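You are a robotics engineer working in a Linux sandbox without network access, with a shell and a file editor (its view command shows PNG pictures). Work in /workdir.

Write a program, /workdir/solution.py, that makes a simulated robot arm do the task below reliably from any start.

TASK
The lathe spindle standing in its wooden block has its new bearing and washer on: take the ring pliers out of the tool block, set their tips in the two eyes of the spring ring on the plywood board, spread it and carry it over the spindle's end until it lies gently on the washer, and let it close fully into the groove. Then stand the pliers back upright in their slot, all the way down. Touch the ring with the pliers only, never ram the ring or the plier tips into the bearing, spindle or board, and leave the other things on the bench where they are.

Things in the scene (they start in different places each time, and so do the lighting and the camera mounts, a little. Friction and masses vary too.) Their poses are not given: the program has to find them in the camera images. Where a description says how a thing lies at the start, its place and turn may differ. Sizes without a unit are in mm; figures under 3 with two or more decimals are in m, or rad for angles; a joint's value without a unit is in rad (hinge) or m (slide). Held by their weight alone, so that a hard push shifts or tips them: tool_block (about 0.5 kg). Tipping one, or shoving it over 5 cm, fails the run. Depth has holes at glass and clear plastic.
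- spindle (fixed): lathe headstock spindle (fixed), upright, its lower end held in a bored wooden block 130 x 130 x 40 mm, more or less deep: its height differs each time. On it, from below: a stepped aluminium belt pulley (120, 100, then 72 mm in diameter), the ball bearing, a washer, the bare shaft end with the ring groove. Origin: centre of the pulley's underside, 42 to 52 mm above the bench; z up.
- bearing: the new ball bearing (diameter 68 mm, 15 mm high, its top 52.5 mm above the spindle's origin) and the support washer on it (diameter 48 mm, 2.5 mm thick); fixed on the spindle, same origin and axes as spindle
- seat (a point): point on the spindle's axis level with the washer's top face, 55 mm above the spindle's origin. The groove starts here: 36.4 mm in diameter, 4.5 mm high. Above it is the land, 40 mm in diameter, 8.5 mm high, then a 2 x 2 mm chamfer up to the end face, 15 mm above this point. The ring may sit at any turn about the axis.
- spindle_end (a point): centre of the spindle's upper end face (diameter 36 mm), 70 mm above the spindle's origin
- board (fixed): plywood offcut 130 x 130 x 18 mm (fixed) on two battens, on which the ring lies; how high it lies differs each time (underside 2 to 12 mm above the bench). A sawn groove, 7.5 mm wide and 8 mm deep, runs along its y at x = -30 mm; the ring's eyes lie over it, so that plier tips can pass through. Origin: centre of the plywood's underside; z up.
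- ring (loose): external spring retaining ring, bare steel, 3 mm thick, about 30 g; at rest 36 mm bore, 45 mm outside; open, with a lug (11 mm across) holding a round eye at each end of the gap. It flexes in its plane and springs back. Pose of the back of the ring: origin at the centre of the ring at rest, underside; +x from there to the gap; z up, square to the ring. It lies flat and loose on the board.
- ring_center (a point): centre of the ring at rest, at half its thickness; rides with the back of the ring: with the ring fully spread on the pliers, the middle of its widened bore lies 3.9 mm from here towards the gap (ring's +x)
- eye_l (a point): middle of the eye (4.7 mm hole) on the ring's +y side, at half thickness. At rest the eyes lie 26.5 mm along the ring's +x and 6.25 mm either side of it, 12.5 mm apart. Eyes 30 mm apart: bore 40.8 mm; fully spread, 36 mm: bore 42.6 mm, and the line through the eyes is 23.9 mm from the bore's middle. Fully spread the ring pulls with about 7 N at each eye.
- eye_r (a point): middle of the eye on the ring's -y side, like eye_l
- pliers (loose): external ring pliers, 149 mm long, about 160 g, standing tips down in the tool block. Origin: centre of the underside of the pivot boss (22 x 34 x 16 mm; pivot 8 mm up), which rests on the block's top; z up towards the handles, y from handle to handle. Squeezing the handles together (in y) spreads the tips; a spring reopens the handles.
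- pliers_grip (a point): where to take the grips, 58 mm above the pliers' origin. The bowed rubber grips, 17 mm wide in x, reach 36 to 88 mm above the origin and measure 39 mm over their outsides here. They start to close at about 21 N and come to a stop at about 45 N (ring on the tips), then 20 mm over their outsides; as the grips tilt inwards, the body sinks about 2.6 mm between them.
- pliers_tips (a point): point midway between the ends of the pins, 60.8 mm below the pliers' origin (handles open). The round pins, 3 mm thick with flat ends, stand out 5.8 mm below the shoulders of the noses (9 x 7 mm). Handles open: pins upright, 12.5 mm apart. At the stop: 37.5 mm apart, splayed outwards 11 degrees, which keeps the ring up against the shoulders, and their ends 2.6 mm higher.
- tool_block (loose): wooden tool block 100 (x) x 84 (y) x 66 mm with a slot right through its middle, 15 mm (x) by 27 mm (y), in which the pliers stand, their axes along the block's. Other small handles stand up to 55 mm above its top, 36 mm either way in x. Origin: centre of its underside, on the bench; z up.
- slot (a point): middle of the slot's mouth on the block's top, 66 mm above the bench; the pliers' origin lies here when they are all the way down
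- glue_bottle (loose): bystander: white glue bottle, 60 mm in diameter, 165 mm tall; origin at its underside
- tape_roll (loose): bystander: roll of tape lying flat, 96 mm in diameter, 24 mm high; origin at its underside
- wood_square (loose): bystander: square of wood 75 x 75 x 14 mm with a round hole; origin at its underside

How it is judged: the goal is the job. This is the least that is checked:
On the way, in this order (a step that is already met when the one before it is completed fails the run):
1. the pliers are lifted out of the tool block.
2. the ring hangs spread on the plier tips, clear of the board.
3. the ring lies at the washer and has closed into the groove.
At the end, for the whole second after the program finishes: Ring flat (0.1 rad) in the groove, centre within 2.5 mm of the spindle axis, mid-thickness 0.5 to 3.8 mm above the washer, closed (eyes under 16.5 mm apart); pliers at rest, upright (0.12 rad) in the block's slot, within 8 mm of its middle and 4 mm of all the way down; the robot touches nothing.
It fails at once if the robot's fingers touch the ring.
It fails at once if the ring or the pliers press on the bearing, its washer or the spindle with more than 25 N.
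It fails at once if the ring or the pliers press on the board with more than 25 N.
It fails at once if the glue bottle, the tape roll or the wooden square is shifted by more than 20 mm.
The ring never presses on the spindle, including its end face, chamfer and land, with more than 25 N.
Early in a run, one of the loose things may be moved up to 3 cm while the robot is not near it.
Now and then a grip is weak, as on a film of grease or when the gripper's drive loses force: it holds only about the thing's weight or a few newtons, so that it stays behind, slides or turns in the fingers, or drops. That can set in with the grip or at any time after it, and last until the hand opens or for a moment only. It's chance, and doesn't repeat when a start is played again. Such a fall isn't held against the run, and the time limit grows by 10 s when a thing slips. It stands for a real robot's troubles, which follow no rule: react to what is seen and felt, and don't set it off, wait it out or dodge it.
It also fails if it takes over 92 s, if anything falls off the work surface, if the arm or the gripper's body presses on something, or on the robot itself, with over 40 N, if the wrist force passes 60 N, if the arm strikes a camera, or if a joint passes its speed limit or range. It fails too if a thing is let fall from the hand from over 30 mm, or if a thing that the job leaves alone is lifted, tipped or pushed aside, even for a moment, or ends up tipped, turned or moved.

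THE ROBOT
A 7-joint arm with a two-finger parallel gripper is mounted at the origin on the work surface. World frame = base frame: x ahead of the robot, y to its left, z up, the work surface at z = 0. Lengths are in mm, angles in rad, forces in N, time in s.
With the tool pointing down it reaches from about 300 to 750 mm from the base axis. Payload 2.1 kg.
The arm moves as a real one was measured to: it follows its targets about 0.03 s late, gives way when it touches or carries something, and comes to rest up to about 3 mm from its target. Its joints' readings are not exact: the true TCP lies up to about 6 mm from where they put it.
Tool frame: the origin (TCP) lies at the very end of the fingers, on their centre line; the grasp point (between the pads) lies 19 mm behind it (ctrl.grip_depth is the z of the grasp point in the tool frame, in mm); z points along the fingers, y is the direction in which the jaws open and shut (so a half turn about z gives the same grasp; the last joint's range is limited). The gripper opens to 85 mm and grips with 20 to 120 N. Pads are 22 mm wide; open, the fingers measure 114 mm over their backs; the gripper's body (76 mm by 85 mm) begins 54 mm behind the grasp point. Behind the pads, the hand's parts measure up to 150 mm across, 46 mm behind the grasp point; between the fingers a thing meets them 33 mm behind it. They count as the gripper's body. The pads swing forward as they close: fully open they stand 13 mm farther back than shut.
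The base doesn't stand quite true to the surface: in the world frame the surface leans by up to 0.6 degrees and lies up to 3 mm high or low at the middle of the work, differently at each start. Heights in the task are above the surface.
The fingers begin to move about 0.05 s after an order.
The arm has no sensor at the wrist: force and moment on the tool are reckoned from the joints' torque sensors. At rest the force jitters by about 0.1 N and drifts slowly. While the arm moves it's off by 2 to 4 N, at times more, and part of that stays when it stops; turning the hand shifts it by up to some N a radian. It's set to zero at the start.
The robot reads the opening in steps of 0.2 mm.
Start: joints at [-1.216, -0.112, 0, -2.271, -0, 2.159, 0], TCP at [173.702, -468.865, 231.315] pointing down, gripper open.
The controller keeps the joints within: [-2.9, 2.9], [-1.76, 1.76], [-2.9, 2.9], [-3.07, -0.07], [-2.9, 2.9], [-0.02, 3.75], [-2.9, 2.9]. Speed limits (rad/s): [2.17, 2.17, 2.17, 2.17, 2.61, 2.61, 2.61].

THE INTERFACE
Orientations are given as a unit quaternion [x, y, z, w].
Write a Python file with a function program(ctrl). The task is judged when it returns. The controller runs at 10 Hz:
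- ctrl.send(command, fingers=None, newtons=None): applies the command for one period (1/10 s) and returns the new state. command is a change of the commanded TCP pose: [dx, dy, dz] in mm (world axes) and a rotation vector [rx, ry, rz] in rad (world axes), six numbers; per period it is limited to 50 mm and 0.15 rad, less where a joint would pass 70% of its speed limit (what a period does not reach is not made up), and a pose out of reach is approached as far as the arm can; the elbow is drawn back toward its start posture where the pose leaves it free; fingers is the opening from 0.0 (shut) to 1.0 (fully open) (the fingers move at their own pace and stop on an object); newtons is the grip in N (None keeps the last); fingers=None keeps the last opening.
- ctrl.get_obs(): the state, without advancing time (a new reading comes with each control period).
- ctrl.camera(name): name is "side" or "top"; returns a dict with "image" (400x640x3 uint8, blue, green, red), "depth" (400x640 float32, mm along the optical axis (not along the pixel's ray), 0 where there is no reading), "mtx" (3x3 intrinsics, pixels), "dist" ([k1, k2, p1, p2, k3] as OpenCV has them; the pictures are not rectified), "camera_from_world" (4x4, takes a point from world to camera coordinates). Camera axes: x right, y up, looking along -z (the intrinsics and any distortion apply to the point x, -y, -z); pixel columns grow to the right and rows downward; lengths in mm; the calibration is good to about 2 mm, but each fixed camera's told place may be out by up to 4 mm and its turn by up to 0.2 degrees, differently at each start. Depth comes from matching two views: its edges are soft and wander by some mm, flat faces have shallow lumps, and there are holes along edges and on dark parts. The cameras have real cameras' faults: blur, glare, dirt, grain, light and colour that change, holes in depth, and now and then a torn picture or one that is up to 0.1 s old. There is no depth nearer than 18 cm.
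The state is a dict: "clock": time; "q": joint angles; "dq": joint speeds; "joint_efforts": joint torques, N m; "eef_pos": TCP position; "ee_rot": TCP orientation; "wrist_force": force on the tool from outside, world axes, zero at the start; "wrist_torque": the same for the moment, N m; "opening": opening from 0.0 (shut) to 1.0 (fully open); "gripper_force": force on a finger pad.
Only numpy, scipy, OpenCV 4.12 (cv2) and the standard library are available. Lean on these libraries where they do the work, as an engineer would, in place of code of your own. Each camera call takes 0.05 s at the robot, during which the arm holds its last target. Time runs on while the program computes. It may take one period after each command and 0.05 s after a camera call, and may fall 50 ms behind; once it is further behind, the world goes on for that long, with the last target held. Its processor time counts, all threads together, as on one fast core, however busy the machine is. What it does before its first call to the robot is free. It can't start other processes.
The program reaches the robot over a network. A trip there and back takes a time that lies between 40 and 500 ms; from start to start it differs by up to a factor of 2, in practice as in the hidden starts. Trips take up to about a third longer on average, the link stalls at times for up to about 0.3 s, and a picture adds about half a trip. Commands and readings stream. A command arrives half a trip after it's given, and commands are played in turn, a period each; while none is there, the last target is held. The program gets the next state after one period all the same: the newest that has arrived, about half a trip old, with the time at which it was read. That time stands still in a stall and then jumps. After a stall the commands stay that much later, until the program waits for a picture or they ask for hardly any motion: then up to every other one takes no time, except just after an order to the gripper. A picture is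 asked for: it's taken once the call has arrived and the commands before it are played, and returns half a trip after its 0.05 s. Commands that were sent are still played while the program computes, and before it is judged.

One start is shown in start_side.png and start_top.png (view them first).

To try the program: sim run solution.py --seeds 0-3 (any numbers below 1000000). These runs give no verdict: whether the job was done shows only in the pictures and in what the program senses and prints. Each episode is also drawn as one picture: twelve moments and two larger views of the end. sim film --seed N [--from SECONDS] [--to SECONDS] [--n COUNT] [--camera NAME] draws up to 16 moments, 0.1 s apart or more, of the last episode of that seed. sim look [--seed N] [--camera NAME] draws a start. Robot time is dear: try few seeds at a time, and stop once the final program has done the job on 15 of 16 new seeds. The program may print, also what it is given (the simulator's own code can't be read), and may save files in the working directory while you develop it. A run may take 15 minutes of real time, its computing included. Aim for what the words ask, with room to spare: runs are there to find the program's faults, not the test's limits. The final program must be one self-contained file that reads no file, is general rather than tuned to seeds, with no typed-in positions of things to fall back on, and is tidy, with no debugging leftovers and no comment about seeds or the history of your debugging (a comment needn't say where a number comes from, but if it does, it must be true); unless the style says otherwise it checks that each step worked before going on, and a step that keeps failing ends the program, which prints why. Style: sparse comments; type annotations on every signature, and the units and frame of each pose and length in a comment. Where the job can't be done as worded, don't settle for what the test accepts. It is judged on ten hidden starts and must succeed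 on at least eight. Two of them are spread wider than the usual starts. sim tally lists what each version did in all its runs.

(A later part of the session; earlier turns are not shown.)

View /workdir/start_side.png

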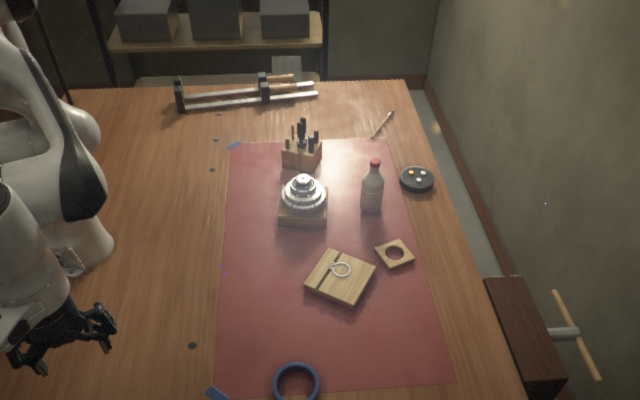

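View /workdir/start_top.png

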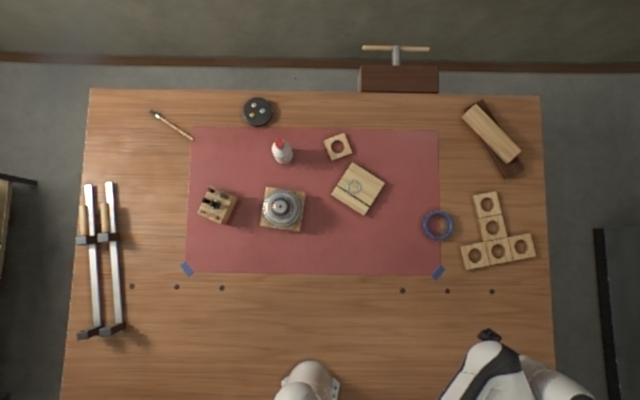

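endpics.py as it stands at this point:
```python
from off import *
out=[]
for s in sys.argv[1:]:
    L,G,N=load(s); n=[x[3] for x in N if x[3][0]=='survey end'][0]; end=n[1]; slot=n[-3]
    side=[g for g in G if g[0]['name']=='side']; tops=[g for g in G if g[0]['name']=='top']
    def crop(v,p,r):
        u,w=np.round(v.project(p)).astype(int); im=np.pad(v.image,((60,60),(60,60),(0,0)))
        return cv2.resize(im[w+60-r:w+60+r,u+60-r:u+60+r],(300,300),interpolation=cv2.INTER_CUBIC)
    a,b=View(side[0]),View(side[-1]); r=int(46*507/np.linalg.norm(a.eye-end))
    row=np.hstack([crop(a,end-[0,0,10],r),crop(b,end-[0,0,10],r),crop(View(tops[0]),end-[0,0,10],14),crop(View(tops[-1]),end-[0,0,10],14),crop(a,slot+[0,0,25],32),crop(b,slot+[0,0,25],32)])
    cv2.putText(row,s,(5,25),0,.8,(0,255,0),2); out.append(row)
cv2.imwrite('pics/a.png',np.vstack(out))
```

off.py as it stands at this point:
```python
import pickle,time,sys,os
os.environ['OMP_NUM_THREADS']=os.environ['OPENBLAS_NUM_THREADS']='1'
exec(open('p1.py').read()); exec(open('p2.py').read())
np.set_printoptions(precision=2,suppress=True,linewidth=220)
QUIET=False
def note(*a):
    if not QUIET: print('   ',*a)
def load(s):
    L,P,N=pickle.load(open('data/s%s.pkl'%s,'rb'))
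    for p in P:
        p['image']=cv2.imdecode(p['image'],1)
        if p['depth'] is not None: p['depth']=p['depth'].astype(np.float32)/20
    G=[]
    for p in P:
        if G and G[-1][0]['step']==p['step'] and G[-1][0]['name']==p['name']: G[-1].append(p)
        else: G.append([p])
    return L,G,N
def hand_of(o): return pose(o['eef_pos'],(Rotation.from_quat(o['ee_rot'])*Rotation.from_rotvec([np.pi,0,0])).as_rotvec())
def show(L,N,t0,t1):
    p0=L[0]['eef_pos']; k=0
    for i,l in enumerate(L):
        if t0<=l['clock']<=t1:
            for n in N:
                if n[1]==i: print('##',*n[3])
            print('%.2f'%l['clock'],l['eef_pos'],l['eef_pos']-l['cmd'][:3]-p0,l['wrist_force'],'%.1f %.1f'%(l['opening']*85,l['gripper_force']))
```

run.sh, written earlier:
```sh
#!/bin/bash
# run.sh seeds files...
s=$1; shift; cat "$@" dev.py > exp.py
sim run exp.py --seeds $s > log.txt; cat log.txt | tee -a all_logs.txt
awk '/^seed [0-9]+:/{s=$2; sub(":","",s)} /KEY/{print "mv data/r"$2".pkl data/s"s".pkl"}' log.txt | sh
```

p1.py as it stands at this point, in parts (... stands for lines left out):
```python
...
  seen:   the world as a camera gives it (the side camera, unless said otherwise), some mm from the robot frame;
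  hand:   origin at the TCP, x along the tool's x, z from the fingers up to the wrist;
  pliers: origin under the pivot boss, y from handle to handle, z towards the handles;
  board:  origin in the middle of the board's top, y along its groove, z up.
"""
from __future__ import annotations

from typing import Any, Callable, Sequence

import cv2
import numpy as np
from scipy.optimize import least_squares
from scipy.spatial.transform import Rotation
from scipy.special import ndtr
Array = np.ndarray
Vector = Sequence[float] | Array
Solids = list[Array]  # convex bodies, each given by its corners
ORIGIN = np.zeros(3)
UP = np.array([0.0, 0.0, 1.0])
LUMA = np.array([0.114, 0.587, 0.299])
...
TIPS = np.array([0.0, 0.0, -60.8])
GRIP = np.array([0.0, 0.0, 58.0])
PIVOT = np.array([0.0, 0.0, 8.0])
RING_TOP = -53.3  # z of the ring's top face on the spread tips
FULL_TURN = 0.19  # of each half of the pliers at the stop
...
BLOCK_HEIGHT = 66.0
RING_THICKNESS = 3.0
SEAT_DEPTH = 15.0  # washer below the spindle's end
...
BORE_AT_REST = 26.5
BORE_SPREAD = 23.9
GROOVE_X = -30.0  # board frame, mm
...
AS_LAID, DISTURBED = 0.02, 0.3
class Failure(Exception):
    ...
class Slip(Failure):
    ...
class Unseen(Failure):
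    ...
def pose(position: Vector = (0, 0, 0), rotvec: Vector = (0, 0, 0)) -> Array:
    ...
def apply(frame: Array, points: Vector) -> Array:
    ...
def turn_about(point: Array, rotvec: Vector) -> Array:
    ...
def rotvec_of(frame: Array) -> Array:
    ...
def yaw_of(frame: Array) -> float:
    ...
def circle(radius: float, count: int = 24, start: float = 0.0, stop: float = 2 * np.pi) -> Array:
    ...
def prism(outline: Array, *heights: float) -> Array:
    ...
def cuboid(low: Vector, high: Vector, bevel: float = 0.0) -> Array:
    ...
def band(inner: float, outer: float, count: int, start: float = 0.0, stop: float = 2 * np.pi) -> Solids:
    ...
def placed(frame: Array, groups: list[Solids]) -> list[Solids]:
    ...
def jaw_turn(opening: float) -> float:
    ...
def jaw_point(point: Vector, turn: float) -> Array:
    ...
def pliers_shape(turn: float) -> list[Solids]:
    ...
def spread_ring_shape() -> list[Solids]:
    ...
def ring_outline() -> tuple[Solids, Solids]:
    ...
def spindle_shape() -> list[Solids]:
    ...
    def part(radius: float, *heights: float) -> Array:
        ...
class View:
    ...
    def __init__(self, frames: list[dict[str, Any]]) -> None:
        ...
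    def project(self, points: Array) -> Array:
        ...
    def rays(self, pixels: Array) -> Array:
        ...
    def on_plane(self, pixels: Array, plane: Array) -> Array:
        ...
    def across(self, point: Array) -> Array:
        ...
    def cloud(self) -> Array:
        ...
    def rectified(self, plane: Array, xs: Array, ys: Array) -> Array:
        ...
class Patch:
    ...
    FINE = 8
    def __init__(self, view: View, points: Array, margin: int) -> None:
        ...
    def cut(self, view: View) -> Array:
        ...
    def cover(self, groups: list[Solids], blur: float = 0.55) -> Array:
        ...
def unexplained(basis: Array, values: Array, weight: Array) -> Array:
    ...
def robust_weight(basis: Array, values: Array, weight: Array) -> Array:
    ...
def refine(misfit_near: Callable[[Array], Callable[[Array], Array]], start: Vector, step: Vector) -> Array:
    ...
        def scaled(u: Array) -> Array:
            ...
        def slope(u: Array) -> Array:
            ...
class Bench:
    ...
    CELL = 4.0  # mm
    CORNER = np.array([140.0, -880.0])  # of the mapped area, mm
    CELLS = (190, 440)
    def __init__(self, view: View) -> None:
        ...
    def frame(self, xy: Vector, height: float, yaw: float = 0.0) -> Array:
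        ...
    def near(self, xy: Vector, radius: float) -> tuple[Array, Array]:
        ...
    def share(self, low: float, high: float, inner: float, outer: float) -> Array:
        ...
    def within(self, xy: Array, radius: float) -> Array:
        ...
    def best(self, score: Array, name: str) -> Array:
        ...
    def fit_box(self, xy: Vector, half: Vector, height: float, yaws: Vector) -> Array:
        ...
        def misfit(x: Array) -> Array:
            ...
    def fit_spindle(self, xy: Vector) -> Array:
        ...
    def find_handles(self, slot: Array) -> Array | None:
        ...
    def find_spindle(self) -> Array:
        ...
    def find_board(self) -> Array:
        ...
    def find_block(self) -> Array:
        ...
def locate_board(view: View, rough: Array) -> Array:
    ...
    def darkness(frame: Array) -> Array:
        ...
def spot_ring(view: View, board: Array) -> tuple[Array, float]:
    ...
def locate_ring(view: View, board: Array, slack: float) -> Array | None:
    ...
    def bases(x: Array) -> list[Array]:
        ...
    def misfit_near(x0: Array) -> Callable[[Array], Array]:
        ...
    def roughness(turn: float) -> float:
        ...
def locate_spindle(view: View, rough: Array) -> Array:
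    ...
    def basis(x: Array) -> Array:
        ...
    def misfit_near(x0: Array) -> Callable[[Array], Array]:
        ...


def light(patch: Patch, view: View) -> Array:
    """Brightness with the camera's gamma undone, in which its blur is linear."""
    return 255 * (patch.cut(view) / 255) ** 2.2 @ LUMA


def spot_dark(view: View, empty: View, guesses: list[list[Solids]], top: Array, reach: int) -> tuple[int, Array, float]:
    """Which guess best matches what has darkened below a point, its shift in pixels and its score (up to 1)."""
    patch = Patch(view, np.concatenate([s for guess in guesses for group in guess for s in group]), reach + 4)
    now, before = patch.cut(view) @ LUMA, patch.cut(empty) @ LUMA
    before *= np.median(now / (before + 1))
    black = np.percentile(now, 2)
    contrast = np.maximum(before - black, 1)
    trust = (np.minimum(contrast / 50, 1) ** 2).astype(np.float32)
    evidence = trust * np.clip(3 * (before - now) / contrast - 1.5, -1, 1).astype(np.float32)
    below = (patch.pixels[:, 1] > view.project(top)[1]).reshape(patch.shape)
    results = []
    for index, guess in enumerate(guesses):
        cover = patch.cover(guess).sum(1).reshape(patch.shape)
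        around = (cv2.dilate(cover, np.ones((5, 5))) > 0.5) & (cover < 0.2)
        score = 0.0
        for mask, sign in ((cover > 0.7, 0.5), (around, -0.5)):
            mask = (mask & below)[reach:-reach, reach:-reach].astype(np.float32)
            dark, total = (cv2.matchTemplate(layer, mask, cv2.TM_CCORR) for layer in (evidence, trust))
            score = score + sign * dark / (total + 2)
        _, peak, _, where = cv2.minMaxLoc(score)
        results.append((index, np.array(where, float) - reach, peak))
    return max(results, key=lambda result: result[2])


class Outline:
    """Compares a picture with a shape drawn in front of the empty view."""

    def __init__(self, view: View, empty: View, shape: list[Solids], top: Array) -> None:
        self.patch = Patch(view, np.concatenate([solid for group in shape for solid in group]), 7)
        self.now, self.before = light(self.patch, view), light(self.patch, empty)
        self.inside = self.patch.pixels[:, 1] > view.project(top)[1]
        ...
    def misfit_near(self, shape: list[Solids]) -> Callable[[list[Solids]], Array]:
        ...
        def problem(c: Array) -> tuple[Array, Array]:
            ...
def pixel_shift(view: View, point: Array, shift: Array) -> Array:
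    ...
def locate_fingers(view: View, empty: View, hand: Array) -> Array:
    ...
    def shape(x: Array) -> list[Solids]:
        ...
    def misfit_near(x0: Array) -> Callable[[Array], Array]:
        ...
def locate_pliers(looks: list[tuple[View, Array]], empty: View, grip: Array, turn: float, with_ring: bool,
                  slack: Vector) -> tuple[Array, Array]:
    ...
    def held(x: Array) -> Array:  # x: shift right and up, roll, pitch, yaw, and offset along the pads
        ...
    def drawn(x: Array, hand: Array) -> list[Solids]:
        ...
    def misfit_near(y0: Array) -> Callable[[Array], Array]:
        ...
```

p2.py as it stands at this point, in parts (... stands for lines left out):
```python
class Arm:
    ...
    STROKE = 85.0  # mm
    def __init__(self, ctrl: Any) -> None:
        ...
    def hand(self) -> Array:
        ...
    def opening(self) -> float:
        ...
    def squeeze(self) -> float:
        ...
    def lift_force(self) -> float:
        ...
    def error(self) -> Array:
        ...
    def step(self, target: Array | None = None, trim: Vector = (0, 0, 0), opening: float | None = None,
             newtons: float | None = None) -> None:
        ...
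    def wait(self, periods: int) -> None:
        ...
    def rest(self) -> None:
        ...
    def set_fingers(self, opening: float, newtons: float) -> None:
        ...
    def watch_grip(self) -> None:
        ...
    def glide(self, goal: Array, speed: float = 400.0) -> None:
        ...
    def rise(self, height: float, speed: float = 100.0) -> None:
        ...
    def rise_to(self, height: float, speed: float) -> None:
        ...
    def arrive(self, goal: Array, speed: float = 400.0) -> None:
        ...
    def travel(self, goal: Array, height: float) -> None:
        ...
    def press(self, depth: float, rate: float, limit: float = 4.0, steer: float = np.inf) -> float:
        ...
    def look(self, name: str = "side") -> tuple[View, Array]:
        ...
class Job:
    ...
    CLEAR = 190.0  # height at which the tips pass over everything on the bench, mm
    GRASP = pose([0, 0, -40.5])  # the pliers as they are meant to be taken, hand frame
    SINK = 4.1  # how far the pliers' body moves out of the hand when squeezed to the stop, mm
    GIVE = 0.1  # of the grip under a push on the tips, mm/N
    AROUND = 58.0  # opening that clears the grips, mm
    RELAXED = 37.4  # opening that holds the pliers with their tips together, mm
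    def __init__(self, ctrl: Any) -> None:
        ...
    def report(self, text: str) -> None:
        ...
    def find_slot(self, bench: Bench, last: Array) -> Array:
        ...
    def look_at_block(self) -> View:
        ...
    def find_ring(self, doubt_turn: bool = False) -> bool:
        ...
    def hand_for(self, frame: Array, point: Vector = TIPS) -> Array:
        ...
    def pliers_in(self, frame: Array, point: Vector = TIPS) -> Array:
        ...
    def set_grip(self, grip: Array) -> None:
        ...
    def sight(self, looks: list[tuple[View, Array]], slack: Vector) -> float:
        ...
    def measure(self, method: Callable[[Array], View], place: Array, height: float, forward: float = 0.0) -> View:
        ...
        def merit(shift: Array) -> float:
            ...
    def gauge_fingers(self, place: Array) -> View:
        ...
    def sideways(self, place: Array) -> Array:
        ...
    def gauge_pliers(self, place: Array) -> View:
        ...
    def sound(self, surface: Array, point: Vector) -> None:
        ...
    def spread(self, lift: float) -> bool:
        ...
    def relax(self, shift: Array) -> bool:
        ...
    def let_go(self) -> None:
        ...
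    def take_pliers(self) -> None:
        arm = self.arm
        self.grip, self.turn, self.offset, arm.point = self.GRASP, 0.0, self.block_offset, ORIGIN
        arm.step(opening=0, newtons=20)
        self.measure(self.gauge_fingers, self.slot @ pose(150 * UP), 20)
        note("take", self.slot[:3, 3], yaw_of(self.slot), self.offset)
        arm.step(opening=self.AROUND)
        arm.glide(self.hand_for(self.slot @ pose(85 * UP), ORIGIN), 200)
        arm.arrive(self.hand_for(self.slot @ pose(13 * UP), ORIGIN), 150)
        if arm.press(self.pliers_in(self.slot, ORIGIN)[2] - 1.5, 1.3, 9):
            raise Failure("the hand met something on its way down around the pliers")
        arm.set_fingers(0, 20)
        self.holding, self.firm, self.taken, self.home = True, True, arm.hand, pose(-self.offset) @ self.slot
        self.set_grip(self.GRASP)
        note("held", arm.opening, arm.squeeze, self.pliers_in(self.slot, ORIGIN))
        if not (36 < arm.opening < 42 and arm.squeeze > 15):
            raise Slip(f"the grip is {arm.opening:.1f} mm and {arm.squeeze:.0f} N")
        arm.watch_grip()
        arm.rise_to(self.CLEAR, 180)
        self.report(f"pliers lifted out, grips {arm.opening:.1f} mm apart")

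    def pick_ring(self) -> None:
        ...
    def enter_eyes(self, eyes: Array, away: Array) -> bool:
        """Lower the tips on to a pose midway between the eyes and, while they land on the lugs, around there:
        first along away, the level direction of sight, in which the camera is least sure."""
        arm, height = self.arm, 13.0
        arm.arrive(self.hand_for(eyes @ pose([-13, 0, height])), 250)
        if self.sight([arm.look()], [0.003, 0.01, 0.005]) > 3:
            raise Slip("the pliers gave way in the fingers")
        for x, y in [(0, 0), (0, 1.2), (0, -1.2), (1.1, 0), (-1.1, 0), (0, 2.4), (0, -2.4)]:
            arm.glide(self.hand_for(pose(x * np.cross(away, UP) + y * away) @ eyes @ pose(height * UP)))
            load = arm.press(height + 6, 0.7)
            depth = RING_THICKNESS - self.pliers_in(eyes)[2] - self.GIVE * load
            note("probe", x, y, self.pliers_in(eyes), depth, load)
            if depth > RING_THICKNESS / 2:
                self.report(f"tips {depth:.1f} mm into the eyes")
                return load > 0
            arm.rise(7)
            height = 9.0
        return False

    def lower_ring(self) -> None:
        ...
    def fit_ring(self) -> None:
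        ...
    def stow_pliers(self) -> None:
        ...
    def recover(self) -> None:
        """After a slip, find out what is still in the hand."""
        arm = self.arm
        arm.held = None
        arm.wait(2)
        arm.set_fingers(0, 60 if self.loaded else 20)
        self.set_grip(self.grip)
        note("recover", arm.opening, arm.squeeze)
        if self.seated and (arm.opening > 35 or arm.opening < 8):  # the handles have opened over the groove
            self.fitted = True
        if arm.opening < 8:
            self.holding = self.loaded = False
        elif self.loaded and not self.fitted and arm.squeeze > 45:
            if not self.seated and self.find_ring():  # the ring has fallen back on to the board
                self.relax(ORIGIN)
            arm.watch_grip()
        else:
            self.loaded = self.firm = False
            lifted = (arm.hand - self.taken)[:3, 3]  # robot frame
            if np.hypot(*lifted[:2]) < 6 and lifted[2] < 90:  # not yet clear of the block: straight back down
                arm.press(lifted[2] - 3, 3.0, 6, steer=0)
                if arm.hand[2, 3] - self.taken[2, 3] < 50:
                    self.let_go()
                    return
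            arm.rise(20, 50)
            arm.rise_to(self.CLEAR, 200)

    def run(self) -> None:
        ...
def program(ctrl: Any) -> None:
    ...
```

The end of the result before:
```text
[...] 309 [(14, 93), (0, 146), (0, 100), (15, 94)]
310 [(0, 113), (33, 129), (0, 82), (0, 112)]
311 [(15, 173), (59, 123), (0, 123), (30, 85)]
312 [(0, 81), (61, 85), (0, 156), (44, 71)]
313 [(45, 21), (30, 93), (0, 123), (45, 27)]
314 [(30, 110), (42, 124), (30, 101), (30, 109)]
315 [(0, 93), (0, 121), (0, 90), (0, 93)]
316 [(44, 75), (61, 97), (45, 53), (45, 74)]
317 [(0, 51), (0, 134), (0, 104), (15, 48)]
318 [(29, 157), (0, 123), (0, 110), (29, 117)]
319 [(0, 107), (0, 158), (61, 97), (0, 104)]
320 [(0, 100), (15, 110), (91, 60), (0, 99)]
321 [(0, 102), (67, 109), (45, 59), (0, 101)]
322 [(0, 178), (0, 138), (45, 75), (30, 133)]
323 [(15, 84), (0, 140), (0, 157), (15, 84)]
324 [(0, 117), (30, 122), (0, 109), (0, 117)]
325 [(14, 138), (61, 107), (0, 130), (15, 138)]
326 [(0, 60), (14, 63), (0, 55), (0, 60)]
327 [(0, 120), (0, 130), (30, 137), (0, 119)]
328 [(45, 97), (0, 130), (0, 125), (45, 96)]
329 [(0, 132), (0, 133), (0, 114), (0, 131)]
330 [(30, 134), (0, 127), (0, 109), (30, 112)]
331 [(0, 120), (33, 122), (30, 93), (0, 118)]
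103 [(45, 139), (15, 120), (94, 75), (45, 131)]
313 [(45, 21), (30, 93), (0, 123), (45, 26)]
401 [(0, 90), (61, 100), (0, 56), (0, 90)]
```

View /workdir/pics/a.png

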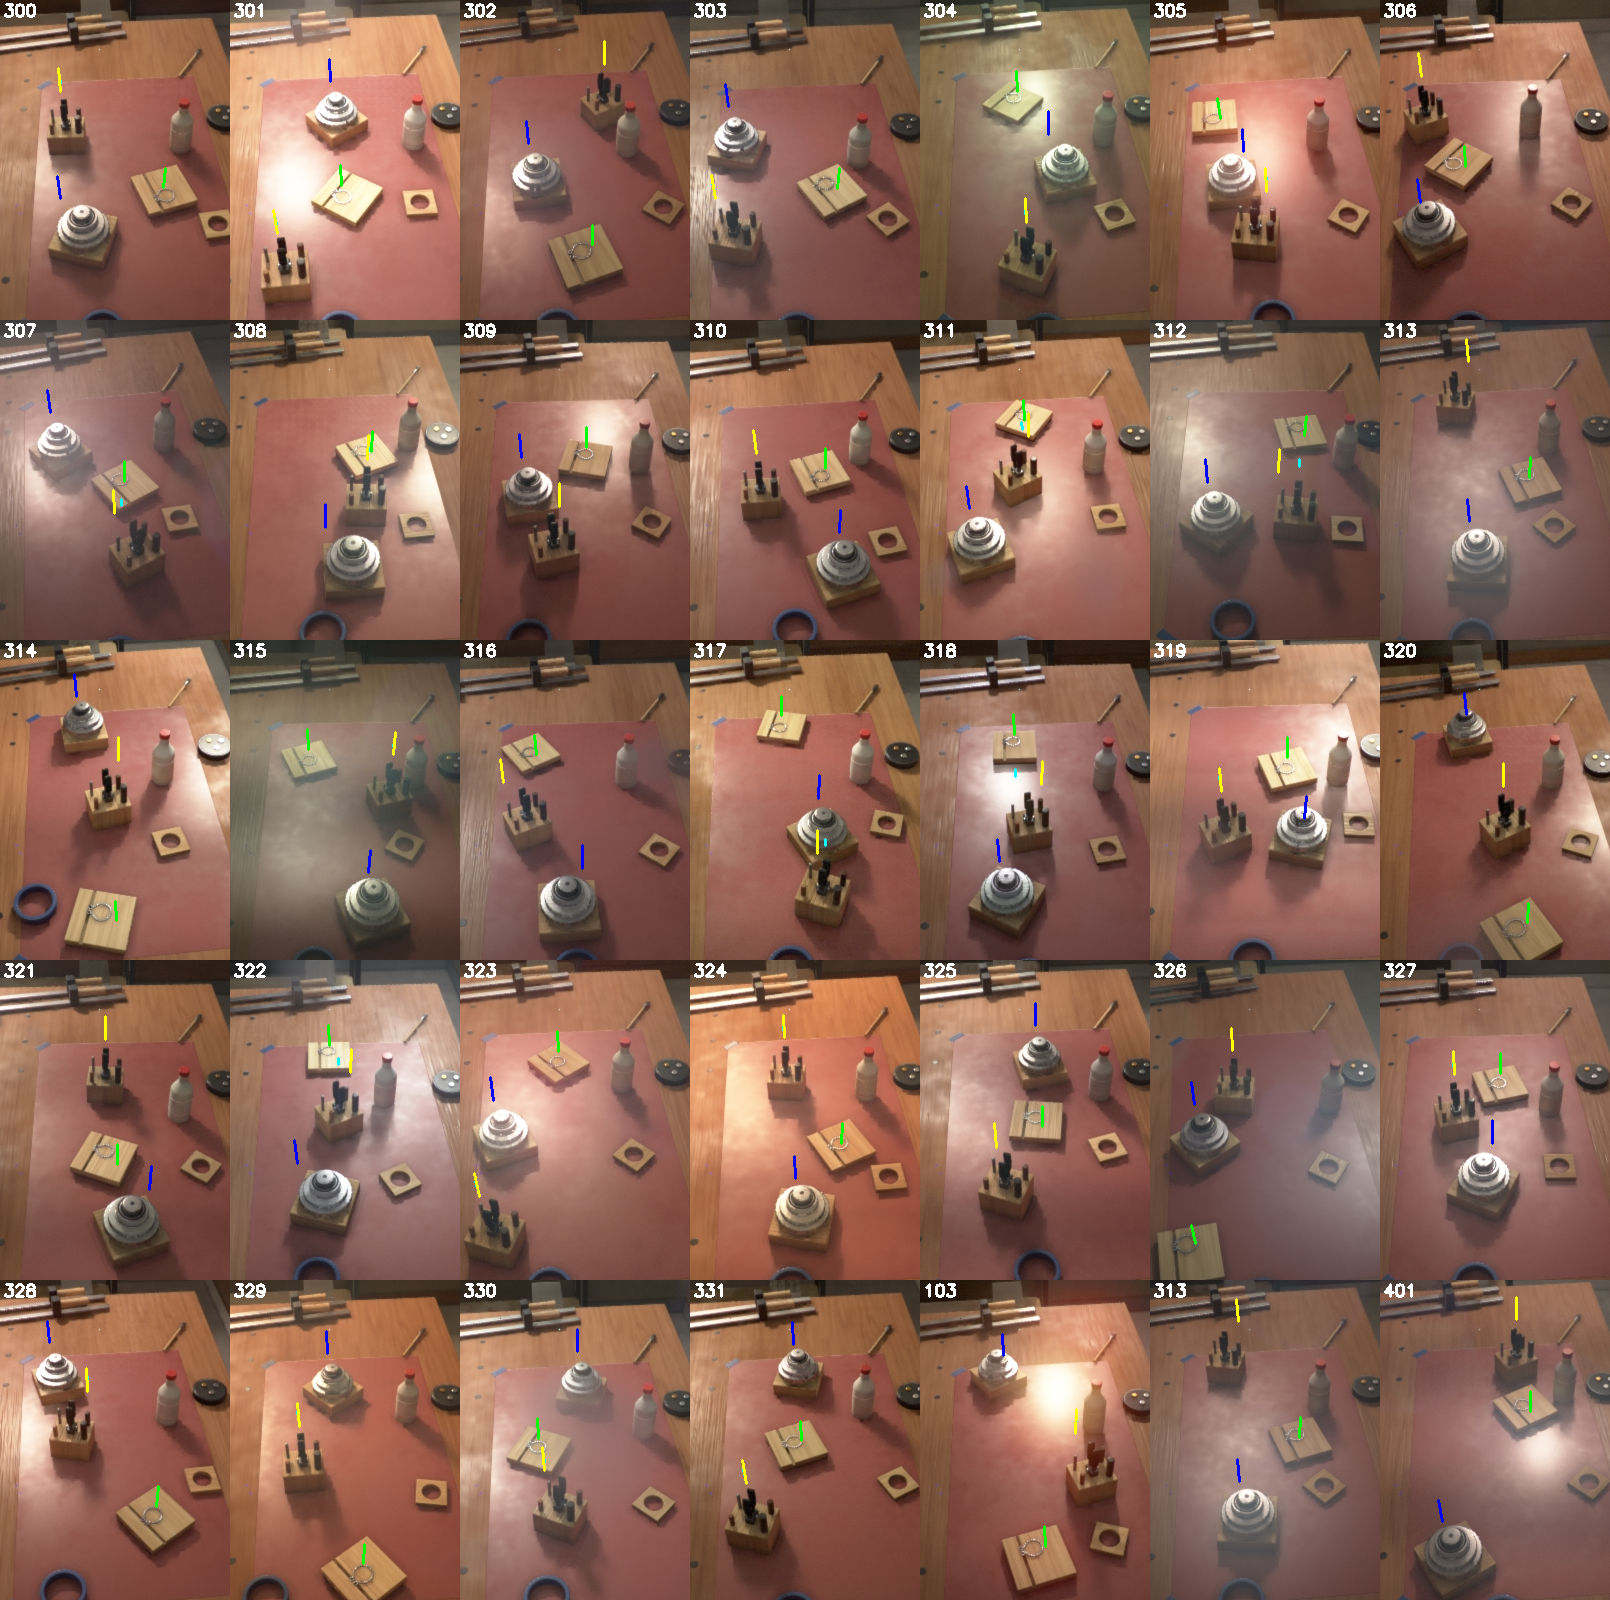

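```bash
cd /workdir && ./run.sh 401,320 p1.py p2.py | grep -v "^ *\[" | grep -v "spread \[\|plainness" | cut -c1-150; python3 endpics.py 401 320
```

View /workdir/pics/a.png

```text
seed 401: ran (72.82 s, 1.75 s of it while the program computed)
  peaks (forces smoothed over 0.04 s; joint_speed as a share of its limit): {'wrist_N': 8.12, 'joint_speed': 0.53}
  printed:
    0.6 survey end [ 458.88 -334.98  114.83] ring [-4.27  2.34  0.  ] slot [652.27 294.59  67.28] 0.381 [ 0.53  0.6  -0.1 ]
    1.1 backdrop [0. 0. 0.] 90.235 90.235
    6.2 handles [ 0.73 -3.44 73.07]
    6.2 spot fingers [-1. -1.] 0.838
    6.2 take [651.55 294.43  67.28] 0.388 [-2.22  2.27  2.04]
    10.7 held 38.054 21.607 [ 0.32 -0.53 -0.43]
     12.5 s: pliers lifted out, grips 38.1 mm apart
    15.4 ring again [-4.25  2.6   0.  ]
    15.4 backdrop [  7.2  -61.43   0.  ] 100.599 50.372
    20.1 spot 3 [ 1. -1.] 0.773
    20.1 sight [-3.59 -0.34 -0.42] [   0.55   -4.26 -101.22] shift [0.3  1.92 2.04] off [-1.92  4.19  4.08] 3.794
    22.9 sound 1.263 4.244 [-1.75  5.54  2.82]
    24.2 spot 3 [0. 0.] 0.795
    24.2 sight [-3.52 -0.43 -0.38] [   0.66   -4.18 -101.23] shift [-0.16 -0.28 -0.31] off [-1.91  5.26  2.5 ] 0.362
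    27.7 probe 0 0 [ 0.4  -0.16 -3.5 ] 6.08 4.151
     27.7 s: tips 6.1 mm into the eyes
    29.5 stiffness 1.439
     29.5 s: ring spread
    31.7 board after lift [11. 40.] 0.625
     31.7 s: ring lifted off the board
    31.7 backdrop [0. 0. 0.] 56.711 56.711
    39.0 spot 3 [2. 0.] 0.814
    39.0 sight [-3.42 -0.48  0.37] [   0.61   -4.21 -105.33] shift [ 3.29  0.24 -0.16] off [1.38 5.5  2.35] 3.237
    42.1 sound -1.554 5.365 [1.49 4.49 3.9 ]
    46.7 lower 0.5 0 [  1.    -0.65 -15.73] 14.983 7.458
     46.7 s: ring on the washer, 15.0 mm below the spindle's end
    48.2 release 37.394 22.742 [-24.94  -1.78 -22.05]
     48.5 s: ring closed, grips back at 37.4 mm and 23 N
    49.3 backdrop [0. 0. 0.] 89.98 89.98
    57.5 spot 3 [ 0. -1.] 0.837
    57.5 sight [-3.09  0.04 -1.  ] [  -0.12   -3.68 -101.33] shift [-0.08  0.9   1.35] off [-2.3   3.17  3.39] 1.901
    57.5 slot again [ 0.55 -0.41 -0.  ] 0.0 seen-home [-1.52  1.26 -0.94]
    63.7 stow 0 0 [-0.49 -0.45 -0.5 ] 7.582
    65.9 handles [ 2.79 -1.74 72.51]
     65.9 s: done: the pliers stand in the block
    65.9 END
    KEY 11938
seed 320: stopped at 92.01 s: out of time (92.01 s, 1.71 s of it while the program computed)
  peaks (forces smoothed over 0.04 s; joint_speed as a share of its limit): {'wrist_N': 11.13, 'joint_speed': 0.71}
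  printed:
    0.6 survey end [513.63 359.53 119.07] ring [-4.13 11.84 -0.  ] slot [590.67 -59.62  65.31] 0.447 [ 0.21 -0.68 -1.04]
    1.2 backdrop [0. 0. 0.] 100.406 100.406
    4.6 handles [-0.39 -3.1  74.16]
    4.6 spot fingers [-1. -3.] 0.828
    4.6 take [591.04 -59.11  65.31] 0.458 [-1.21  2.75  2.66]
    9.1 held 38.054 20.802 [-0.19  0.01  0.05]
     10.9 s: pliers lifted out, grips 38.1 mm apart
    14.0 ring again [-4.35 11.54 -0.01]
    14.0 backdrop [14.88 -1.87  0.  ] 110.782 109.329
    18.3 spot 3 [ 1. -1.] 0.767
    18.3 sight [-0.92 -0.05 -1.55] [   0.47   -1.09 -101.29] shift [2.26 0.87 0.76] off [1.05 3.62 3.41] 3.236
    21.0 sound 0.732 4.792 [1.1  4.07 2.68]
    22.4 spot 2 [-1. -4.] 0.442
     22.4 s: trouble: the pliers are not seen in the hand
    23.0 recover 38.054 20.662
    24.9 backdrop [0. 0. 0.] 99.989 99.989
    28.9 spot 3 [ 0. -1.] 0.903
    28.9 sight [-0.83 -0.06 -2.16] [   0.68   -0.99 -101.3 ] shift [-0.05  0.38  0.4 ] off [-1.26  3.12  3.06] 0.695
    28.9 slot again [-0.56 -0.14  0.  ] -0.02 seen-home [-0.4  -0.02 -0.45]
    34.5 stow 0 0 [ 1.52 -0.1  -0.24] 9.574
    36.4 backdrop [0. 0. 0.] 100.42 100.42
    37.2 handles [ 0.25 -2.62 74.  ]
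    37.2 spot fingers [ 0. -1.] 0.788
    37.2 take [591.68 -58.75  65.31] 0.462 [-1.04  2.81  2.74]
    40.6 held 38.054 21.552 [ 0.47 -0.06 -0.73]
     42.4 s: pliers lifted out, grips 38.1 mm apart
    45.6 ring again [-4.39 11.63 -0.  ]
    45.6 backdrop [14.88 -1.87  0.  ] 110.782 109.329
    49.9 spot 3 [ 2. -1.] 0.755
    49.9 sight [-1.17  0.32 -0.09] [   0.45   -1.39 -101.29] shift [2.32 1.15 0.93] off [1.27 3.95 3.67] 3.433
    52.8 sound -0.035 4.468 [1.27 3.93 3.7 ]
    54.1 spot 4 [ 4. -4.] 0.438
     54.1 s: trouble: the pliers are not seen in the hand
    54.8 recover 38.054 21.432
    56.7 backdrop [0. 0. 0.] 99.938 99.938
    61.7 spot 3 [ 0. -1.] 0.898
    61.7 sight [-1.28  0.03 -0.4 ] [   0.83   -1.52 -101.29] shift [-0.11  0.77  0.82] off [-1.15  3.58  3.56] 1.201
    61.7 slot again [-0.6  -0.89  0.  ] -0.008 seen-home [-1.22 -0.61 -0.09]
    67.2 stow 0 0 [ 1.09  0.15 -0.26] 9.427
    69.0 backdrop [0. 0. 0.] 100.327 100.327
    70.0 handles [ 1.96 -0.5  74.91]
    70.0 spot fingers [ 0. -1.] 0.794
    70.0 take [590.81 -59.62  65.31] 0.457 [-0.97  2.77  2.7 ]
    73.1 held 38.054 20.338 [ 0.62 -0.29  2.68]
     74.9 s: pliers lifted out, grips 38.1 mm apart
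    78.1 ring again [-4.34 11.59 -0.01]
    78.1 backdrop [14.88 -1.87  0.  ] 110.782 109.329
    82.5 spot 3 [ 2. -1.] 0.781
    82.5 sight [-0.22  0.13  0.25] [   2.03   -0.26 -101.3 ] shift [ 2.04 -0.26  0.03] off [1.07 2.51 2.73] 4.006
    84.9 sound 2.962 4.135 [ 1.26  4.32 -0.23]
    86.3 spot 2 [-1. -5.] 0.447
     86.3 s: trouble: the pliers are not seen in the hand
    86.9 recover 38.054 20.323
    88.7 backdrop [0. 0. 0.] 99.912 99.912
    KEY 35131
seed 320 drawn, picture: /workdir/pics/film_78_320.png
seed 401 drawn, picture: /workdir/pics/film_78_401.png
2 run
```

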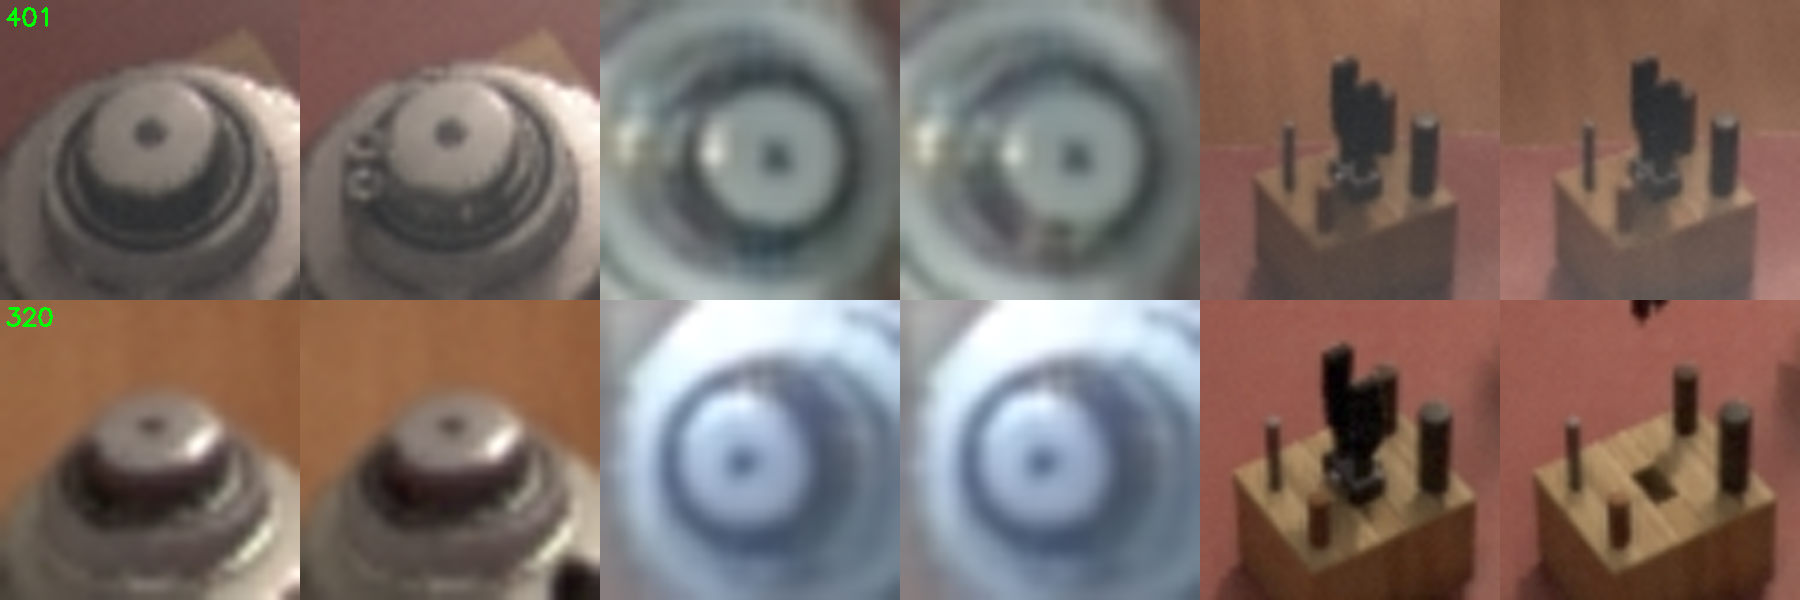

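```bash
cd /workdir && cat > d12.py <<'EOF'
from off import *
L,G,N=load(320); side=[g for g in G if g[0]['name']=='side']; tiles=[]
for g in side[3:6]:
    v=View(g); h=hand_of(g[1]['obs']); u,w=np.round(v.project(apply(h,[0,0,-70]))).astype(int); r=45
    def crop(v): return cv2.resize(np.pad(v.image,((60,60),(60,60),(0,0)))[w+60-r:w+60+r,u+60-r:u+60+r],(450,450),interpolation=cv2.INTER_CUBIC)
    tiles.append(np.vstack([crop(v),crop(View(side[0]))]))
cv2.imwrite('pics/a.png',np.hstack(tiles))
show(L,N,71.3,73.2)
EOF
python3 d12.py
```

View /workdir/pics/a.png

```text
71.34 [592.84 -62.66 146.87] [-0.1  -3.28 19.94] [ 2.97  1.1  -1.05] 58.1 0.0
71.44 [592.67 -62.58 147.47] [-0.23 -3.21 28.69] [4.   0.23 3.6 ] 58.1 0.0
71.54 [590.63 -62.22 133.74] [-2.26 -2.85 18.06] [2.84 1.1  1.34] 58.1 0.0
71.64 [591.62 -62.37 117.79] [-1.27 -3.    2.11] [ 2.67  3.11 -0.56] 58.1 0.0
71.74 [592.54 -62.58 112.94] [-0.36 -3.21 -2.74] [ 3.29  2.97 -0.29] 58.1 0.0
71.84 [593.4 -62.6 115.3] [ 0.51 -3.23 -0.38] [2.92 3.39 0.04] 58.1 0.0
71.94 [593.41 -62.5  116.29] [ 0.51 -3.13  0.61] [ 3.79  2.67 -0.25] 58.1 0.0
72.04 [592.79 -62.52 115.8 ] [ 0.07 -3.14  1.42] [ 3.4   2.15 -0.26] 58.1 0.0
72.14 [592.43 -62.54 115.49] [-0.24 -3.15  2.41] [ 3.56  2.48 -0.66] 58.1 0.0
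72.24 [591.7  -62.46 114.49] [-0.99 -3.06  2.71] [ 2.99  3.47 -2.12] 58.1 0.0
72.34 [591.68 -62.46 113.03] [-1.18 -3.03  2.55] [ 3.46  3.38 -2.33] 58.1 0.0
72.44 [591.91 -62.5  111.56] [-1.12 -3.05  2.38] [ 2.44  3.11 -1.71] 58.1 0.0
72.54 [592.04 -62.53 110.28] [-1.12 -3.06  2.4 ] [ 3.12  2.43 -1.77] 58.1 0.0
72.64 [592.18 -62.54 109.08] [-1.07 -3.07  2.5 ] [ 2.46  2.63 -2.22] 58.1 0.0
72.74 [592.3  -62.55 107.77] [-1.02 -3.07  2.49] [ 2.93  2.17 -3.5 ] 58.1 0.0
72.83 [592.4  -62.57 106.55] [-0.92 -3.09  1.27] [ 2.26  2.22 -2.6 ] 58.1 0.0
72.94 [592.51 -62.59 105.63] [-0.82 -3.11  0.35] [ 2.48  2.34 -3.52] 52.1 0.0
73.04 [592.58 -62.58 105.67] [-0.75 -3.1   0.39] [0.59 3.12 3.51] 38.1 22.2
73.13 [592.63 -62.46 105.79] [-0.7  -2.98  0.51] [ 2.27  2.1  -2.63] 38.1 20.3
```

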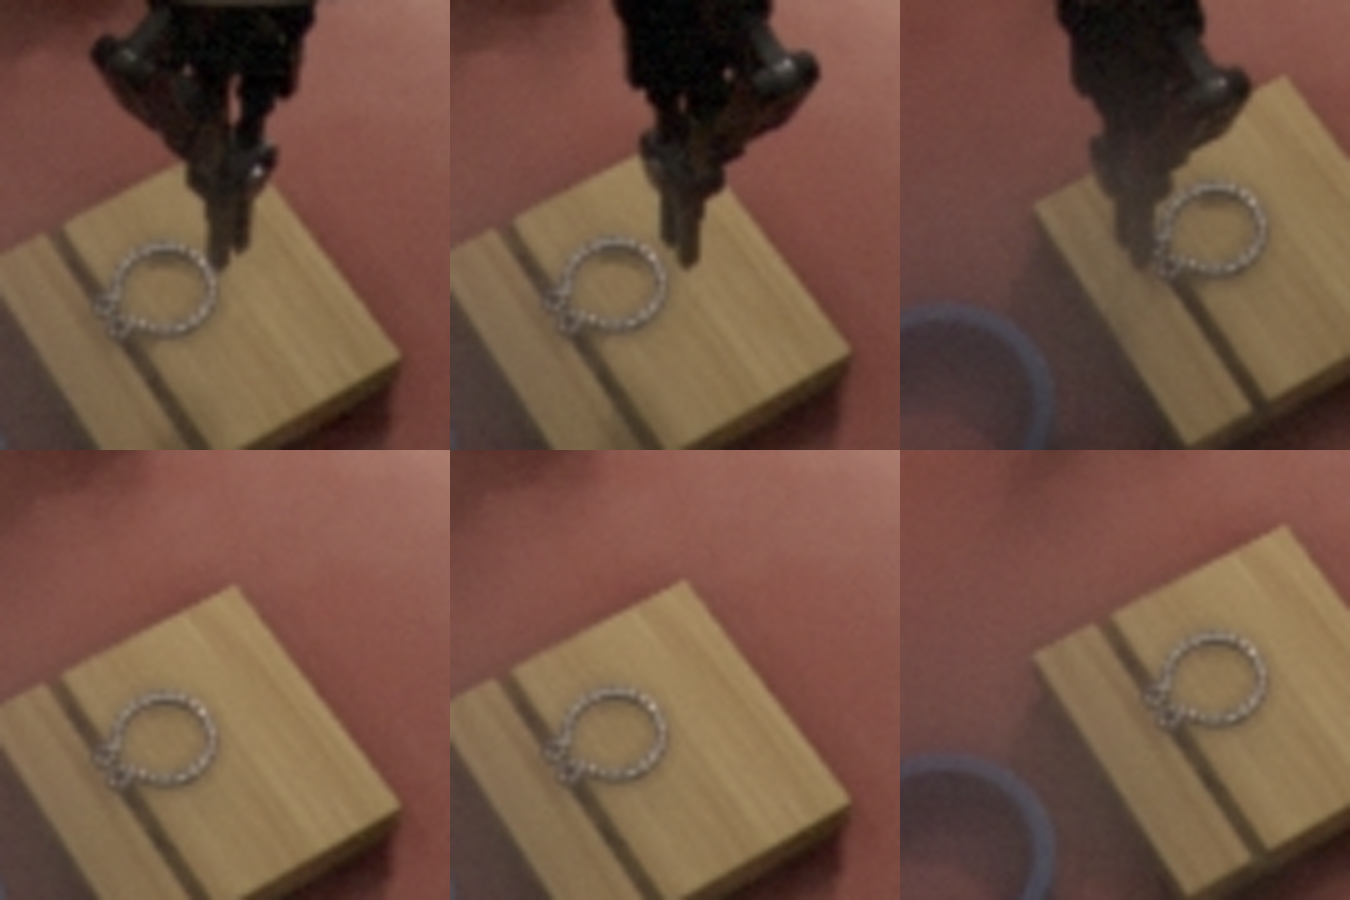

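```bash
cd /workdir && cat > d13.py <<'EOF'
from off import *
import off; off.QUIET=True
def cases():
    for sd in [1,2,3,4,5,6,7,10,11,12,103,200,202,313,320,401]:
        L,G,N=load(sd); P=[p for g in G for p in g]; empty=View(G[1]); last=None
        for i,n in enumerate(N):
            if n[3][0]!='spot': continue
            nx=N[i+1][3] if i+1<len(N) else ('',)
            if nx[0]=='sight': last=nx
            if last is None or n[2]>len(P): continue
            fr=P[n[2]-3:n[2]]; h=hand_of(fr[1]['obs']); rv,pt,offv=last[1]/100,last[2],last[6]
            if nx[0]!='sight': offv=[m[3][3] for m in N[:i] if m[3][0]=='sound'][-1]
            grip=pose(pt,rv)@pose(-TIPS); turn=jaw_turn(fr[1]['obs']['opening']*85)
            yield sd,n[0],View(fr),empty,pose(offv)@h@grip,turn,View(G[-2] if G[-1][0]['name']=='top' else G[-1])
C=list(cases())
def test(fn):
    out=[];neg=[];bad=[]
    for sd,t,v,e,F,turn,other in C:
        d=np.array([3,0,-3.]); gs=[placed(pose(d)@F@turn_about(GRIP,[0,p,0]),pliers_shape(turn)) for p in np.arange(-3,4)*.1]
        k,s,sc=fn(v,e,gs,F[:3,3]+d,9); want=v.project(apply(F,TIPS))-v.project(apply(F,TIPS)+d)
        out.append(sc)
        if k!=3 or np.abs(s-want).max()>1.6 or sc<.65: bad.append((sd,round(t),k,(s-want).round(1).tolist(),round(sc,2)))
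        G2=pose([35,0,0])@F; neg.append(fn(v,e,[placed(G2@turn_about(GRIP,[0,p,0]),pliers_shape(turn)) for p in (0,)]+[placed(pose([45,0,0])@F,pliers_shape(turn))],G2[:3,3],3)[2])
    print(len(out),np.percentile(out,[0,5,25,50]),'neg',np.percentile(neg,[50,90,100]),bad)
src=open('p1.py').read(); f=src[src.index('def spot_dark'):src.index('class Outline')]
test(off.spot_dark)
def variant(*reps):
    g=f
    for a,b in reps: assert a in g; g=g.replace(a,b)
    ns=dict(off.__dict__); exec(g,ns); return ns['spot_dark']
bl="    black = np.percentile(now, 2)\n"
for q in (2,4):
  print('below',q); test(variant((bl,"    black = np.percentile(now.ravel()[patch.pixels[:, 1] > view.project(top)[1]+4], %d)\n"%q)))
print('local'); test(variant((bl,"    black = cv2.blur(cv2.erode(now,np.ones((9,31))),(5,5))\n")))
print('thr'); test(variant(("3 * (before - now) / contrast - 1.5","4 * (before - now) / contrast - 1.5")))
print('local+thr'); test(variant((bl,"    black = cv2.blur(cv2.erode(now,np.ones((9,31))),(5,5))\n"),("3 * (before - now) / contrast - 1.5","4 * (before - now) / contrast - 1.8")))
EOF
python3 d13.py
```

```text
70 [0.43 0.64 0.78 0.84] neg [-0.    0.01  0.12] [(313, 85, 3, [0.1, -1.1], 0.63), (320, 22, 2, [-0.5, -4.4], 0.45), (320, 54, 2, [-0.5, -4.4], 0.43), (320, 86, 2, [-1.5, -4.4], 0.44)]
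below 2
70 [0.73 0.85 0.89 0.92] neg [0.   0.01 0.13] []
below 4
70 [0.63 0.84 0.9  0.92] neg [0.   0.02 0.14] [(200, 18, 3, [-0.0, 1.8], 0.63)]
local
70 [0.74 0.8  0.85 0.88] neg [0.   0.03 0.13] []
thr
70 [0.57 0.81 0.89 0.92] neg [0.   0.02 0.15] [(320, 22, 4, [4.5, -3.4], 0.59), (320, 54, 4, [4.5, -3.4], 0.6), (320, 86, 4, [4.5, -3.4], 0.57)]
local+thr
70 [0.83 0.85 0.89 0.91] neg [0.   0.03 0.15] []
```

```bash
cd /workdir && cat > d14.py <<'EOF'
from off import *
import off
for sd in [1,2,3,4,5,6,7,10,11,12,103,200,202,313,320,401]:
    L,G,N=load(sd); offv=[n[3][-1] for n in N if n[3][0]=='take'][0]; o=[]
    off.note=lambda *a:o.extend(a[1:])
    r=locate_fingers(View(G[2]),View(G[1]),pose(offv+[3,0,-4])@hand_of(G[2][1]['obs'])); a=View(G[2]).across(hand_of(G[2][1]['obs'])[:3,3])[:2]
    print(sd,'%.2f'%o[1],a@(r+[3,0,-4]),end=' | ')
EOF
python3 d14.py; echo; python3 - <<'EOF'
def edit(fn,pairs):
    p=open(fn).read()
    for a,b in pairs:
        assert p.count(a)==1,(a,p.count(a))
        p=p.replace(a,b)
    open(fn,'w').write(p)
edit('p1.py',[("    black = np.percentile(now, 2)\n","    black = cv2.blur(cv2.erode(now, np.ones((9, 31))), (5, 5))  # taken locally, since haze lifts it unevenly\n"),
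("3 * (before - now) / contrast - 1.5","4 * (before - now) / contrast - 1.8"),
("from typing import","from contextlib import suppress\nfrom typing import")])
edit('p2.py',[('''        if self.sight([arm.look()], [0.003, 0.01, 0.005]) > 3:
            raise Slip("the pliers gave way in the fingers")
''','''        with suppress(Unseen):  # this look only refines the last one
            if self.sight([arm.look()], [0.003, 0.01, 0.005]) > 3:
                raise Slip("the pliers gave way in the fingers")
''')])
EOF
python3 d14.py
```

```text
1 0.85 [-1.2   1.71] | 2 0.72 [0.46 1.38] | 3 0.76 [-0.23  2.34] | 4 0.90 [0.13 1.78] | 5 0.79 [-0.25  1.92] | 6 0.73 [-0.07  1.74] | 7 0.78 [0.25 2.13] | 10 0.64 [-0.3  -0.06] | 11 0.78 [ 0.03 -0.12] | 12 0.83 [-0.43  0.07] | 103 0.76 [ 0.27 -0.01] | 200 0.79 [ 0.16 -0.08] | 202 0.82 [-0.04  0.05] | 313 0.80 [0.21 0.52] | 320 0.84 [0.5  0.04] | 401 0.87 [-0.34  0.01] | 
1 0.90 [-1.2   1.71] | 2 0.78 [0.46 1.38] | 3 0.82 [-0.23  2.34] | 4 0.93 [0.13 1.78] | 5 0.83 [-0.25  1.92] | 6 0.77 [-0.17  1.65] | 7 0.83 [0.25 2.13] | 10 0.69 [-0.3  -0.06] | 11 0.85 [ 0.03 -0.12] | 12 0.86 [-0.43  0.07] | 103 0.87 [ 0.27 -0.01] | 200 0.82 [ 0.16 -0.08] | 202 0.85 [-0.04  0.05] | 313 0.82 [0.21 0.52] | 320 0.89 [0.5  0.04] | 401 0.92 [-0.34  0.01] |
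```

```bash
cd /workdir && python3 - <<'EOF'
p=open('p2.py').read()
a="        if arm.press(self.pliers_in(self.slot, ORIGIN)[2] - 1.5"
assert p.count(a)==1
open('p2.py','w').write(p.replace(a,"        arm.wait(2)\n"+a))
EOF
./run.sh 320 p1.py p2.py | grep -v "^ *\[" | grep -v "spread \[\|plainness" | cut -c1-150; python3 endpics.py 320
```

View /workdir/pics/a.png

```text
seed 320: ran (69.18 s, 2.01 s of it while the program computed)
  peaks (forces smoothed over 0.04 s; joint_speed as a share of its limit): {'wrist_N': 10.44, 'joint_speed': 0.68}
  printed:
    0.6 survey end [513.63 359.53 119.07] ring [-4.13 11.84 -0.  ] slot [590.67 -59.62  65.31] 0.447 [ 0.21 -0.68 -1.04]
    1.2 backdrop [0. 0. 0.] 100.406 100.406
    5.1 handles [-0.91 -2.28 73.97]
    5.1 spot fingers [-1. -3.] 0.885
    5.1 take [591.09 -59.63  65.31] 0.458 [-1.37  2.88  2.79]
    9.8 held 38.054 20.376 [0.   0.24 0.1 ]
     11.6 s: pliers lifted out, grips 38.1 mm apart
    14.7 ring again [-4.37 11.55 -0.01]
    14.7 backdrop [14.88 -1.87  0.  ] 110.782 109.329
    19.1 spot 3 [ 1. -1.] 0.952
    19.1 sight [-0.54 -0.06 -1.9 ] [   0.5    -0.64 -101.3 ] shift [2.34 0.76 0.69] off [0.97 3.64 3.48] 3.169
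    21.8 sound 0.793 5.072 [1.02 4.12 2.69]
    23.2 spot 3 [0. 0.] 0.921
    23.2 sight [-0.53  0.55 -1.91] [  -0.22   -0.63 -101.3 ] shift [0.79 0.01 0.03] off [1.82 4.13 2.72] 0.325
    26.7 probe 0 0 [ 0.43 -0.29 -2.9 ] 5.393 5.068
     26.7 s: tips 5.4 mm into the eyes
    28.5 stiffness 1.431
     28.5 s: ring spread
    30.8 board after lift [-40.  39.] 0.469
     30.8 s: ring lifted off the board
    30.8 backdrop [ 16.54 -89.73   0.  ] 60.699 29.911
    39.3 spot 3 [-2.  0.] 0.935
    39.3 sight [-0.62  0.51 -2.95] [  -0.41   -0.74 -105.39] shift [-5.28 -0.8  -1.13] off [-3.47  3.33  1.59] 5.633
    42.6 sound 0.068 4.603 [-3.47  3.43  1.52]
    46.9 lower 0.5 0 [  0.89  -0.02 -14.89] 14.259 6.321
     46.9 s: ring on the washer, 14.3 mm below the spindle's end
    48.4 release 37.394 21.645 [-25.21   0.87 -21.37]
     48.7 s: ring closed, grips back at 37.4 mm and 22 N
    49.5 backdrop [0. 0. 0.] 99.944 99.944
    55.9 spot 3 [ 0. -1.] 0.956
    55.9 sight [-0.5   0.37 -1.64] [  -0.46   -0.57 -101.38] shift [0.51 0.22 0.29] off [-0.86  3.1   3.07] 0.577
    55.9 slot again [0.04 0.41 0.  ] 0.004 seen-home [-0.97 -0.36 -0.38]
    61.4 stow 0 0 [ 0.3  -0.48 -0.04] 6.523
    63.5 handles [ 0.35 -2.94 74.06]
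     63.5 s: done: the pliers stand in the block
    63.5 END
    KEY 35131
seed 320 drawn, picture: /workdir/pics/film_79_320.png
1 run
```

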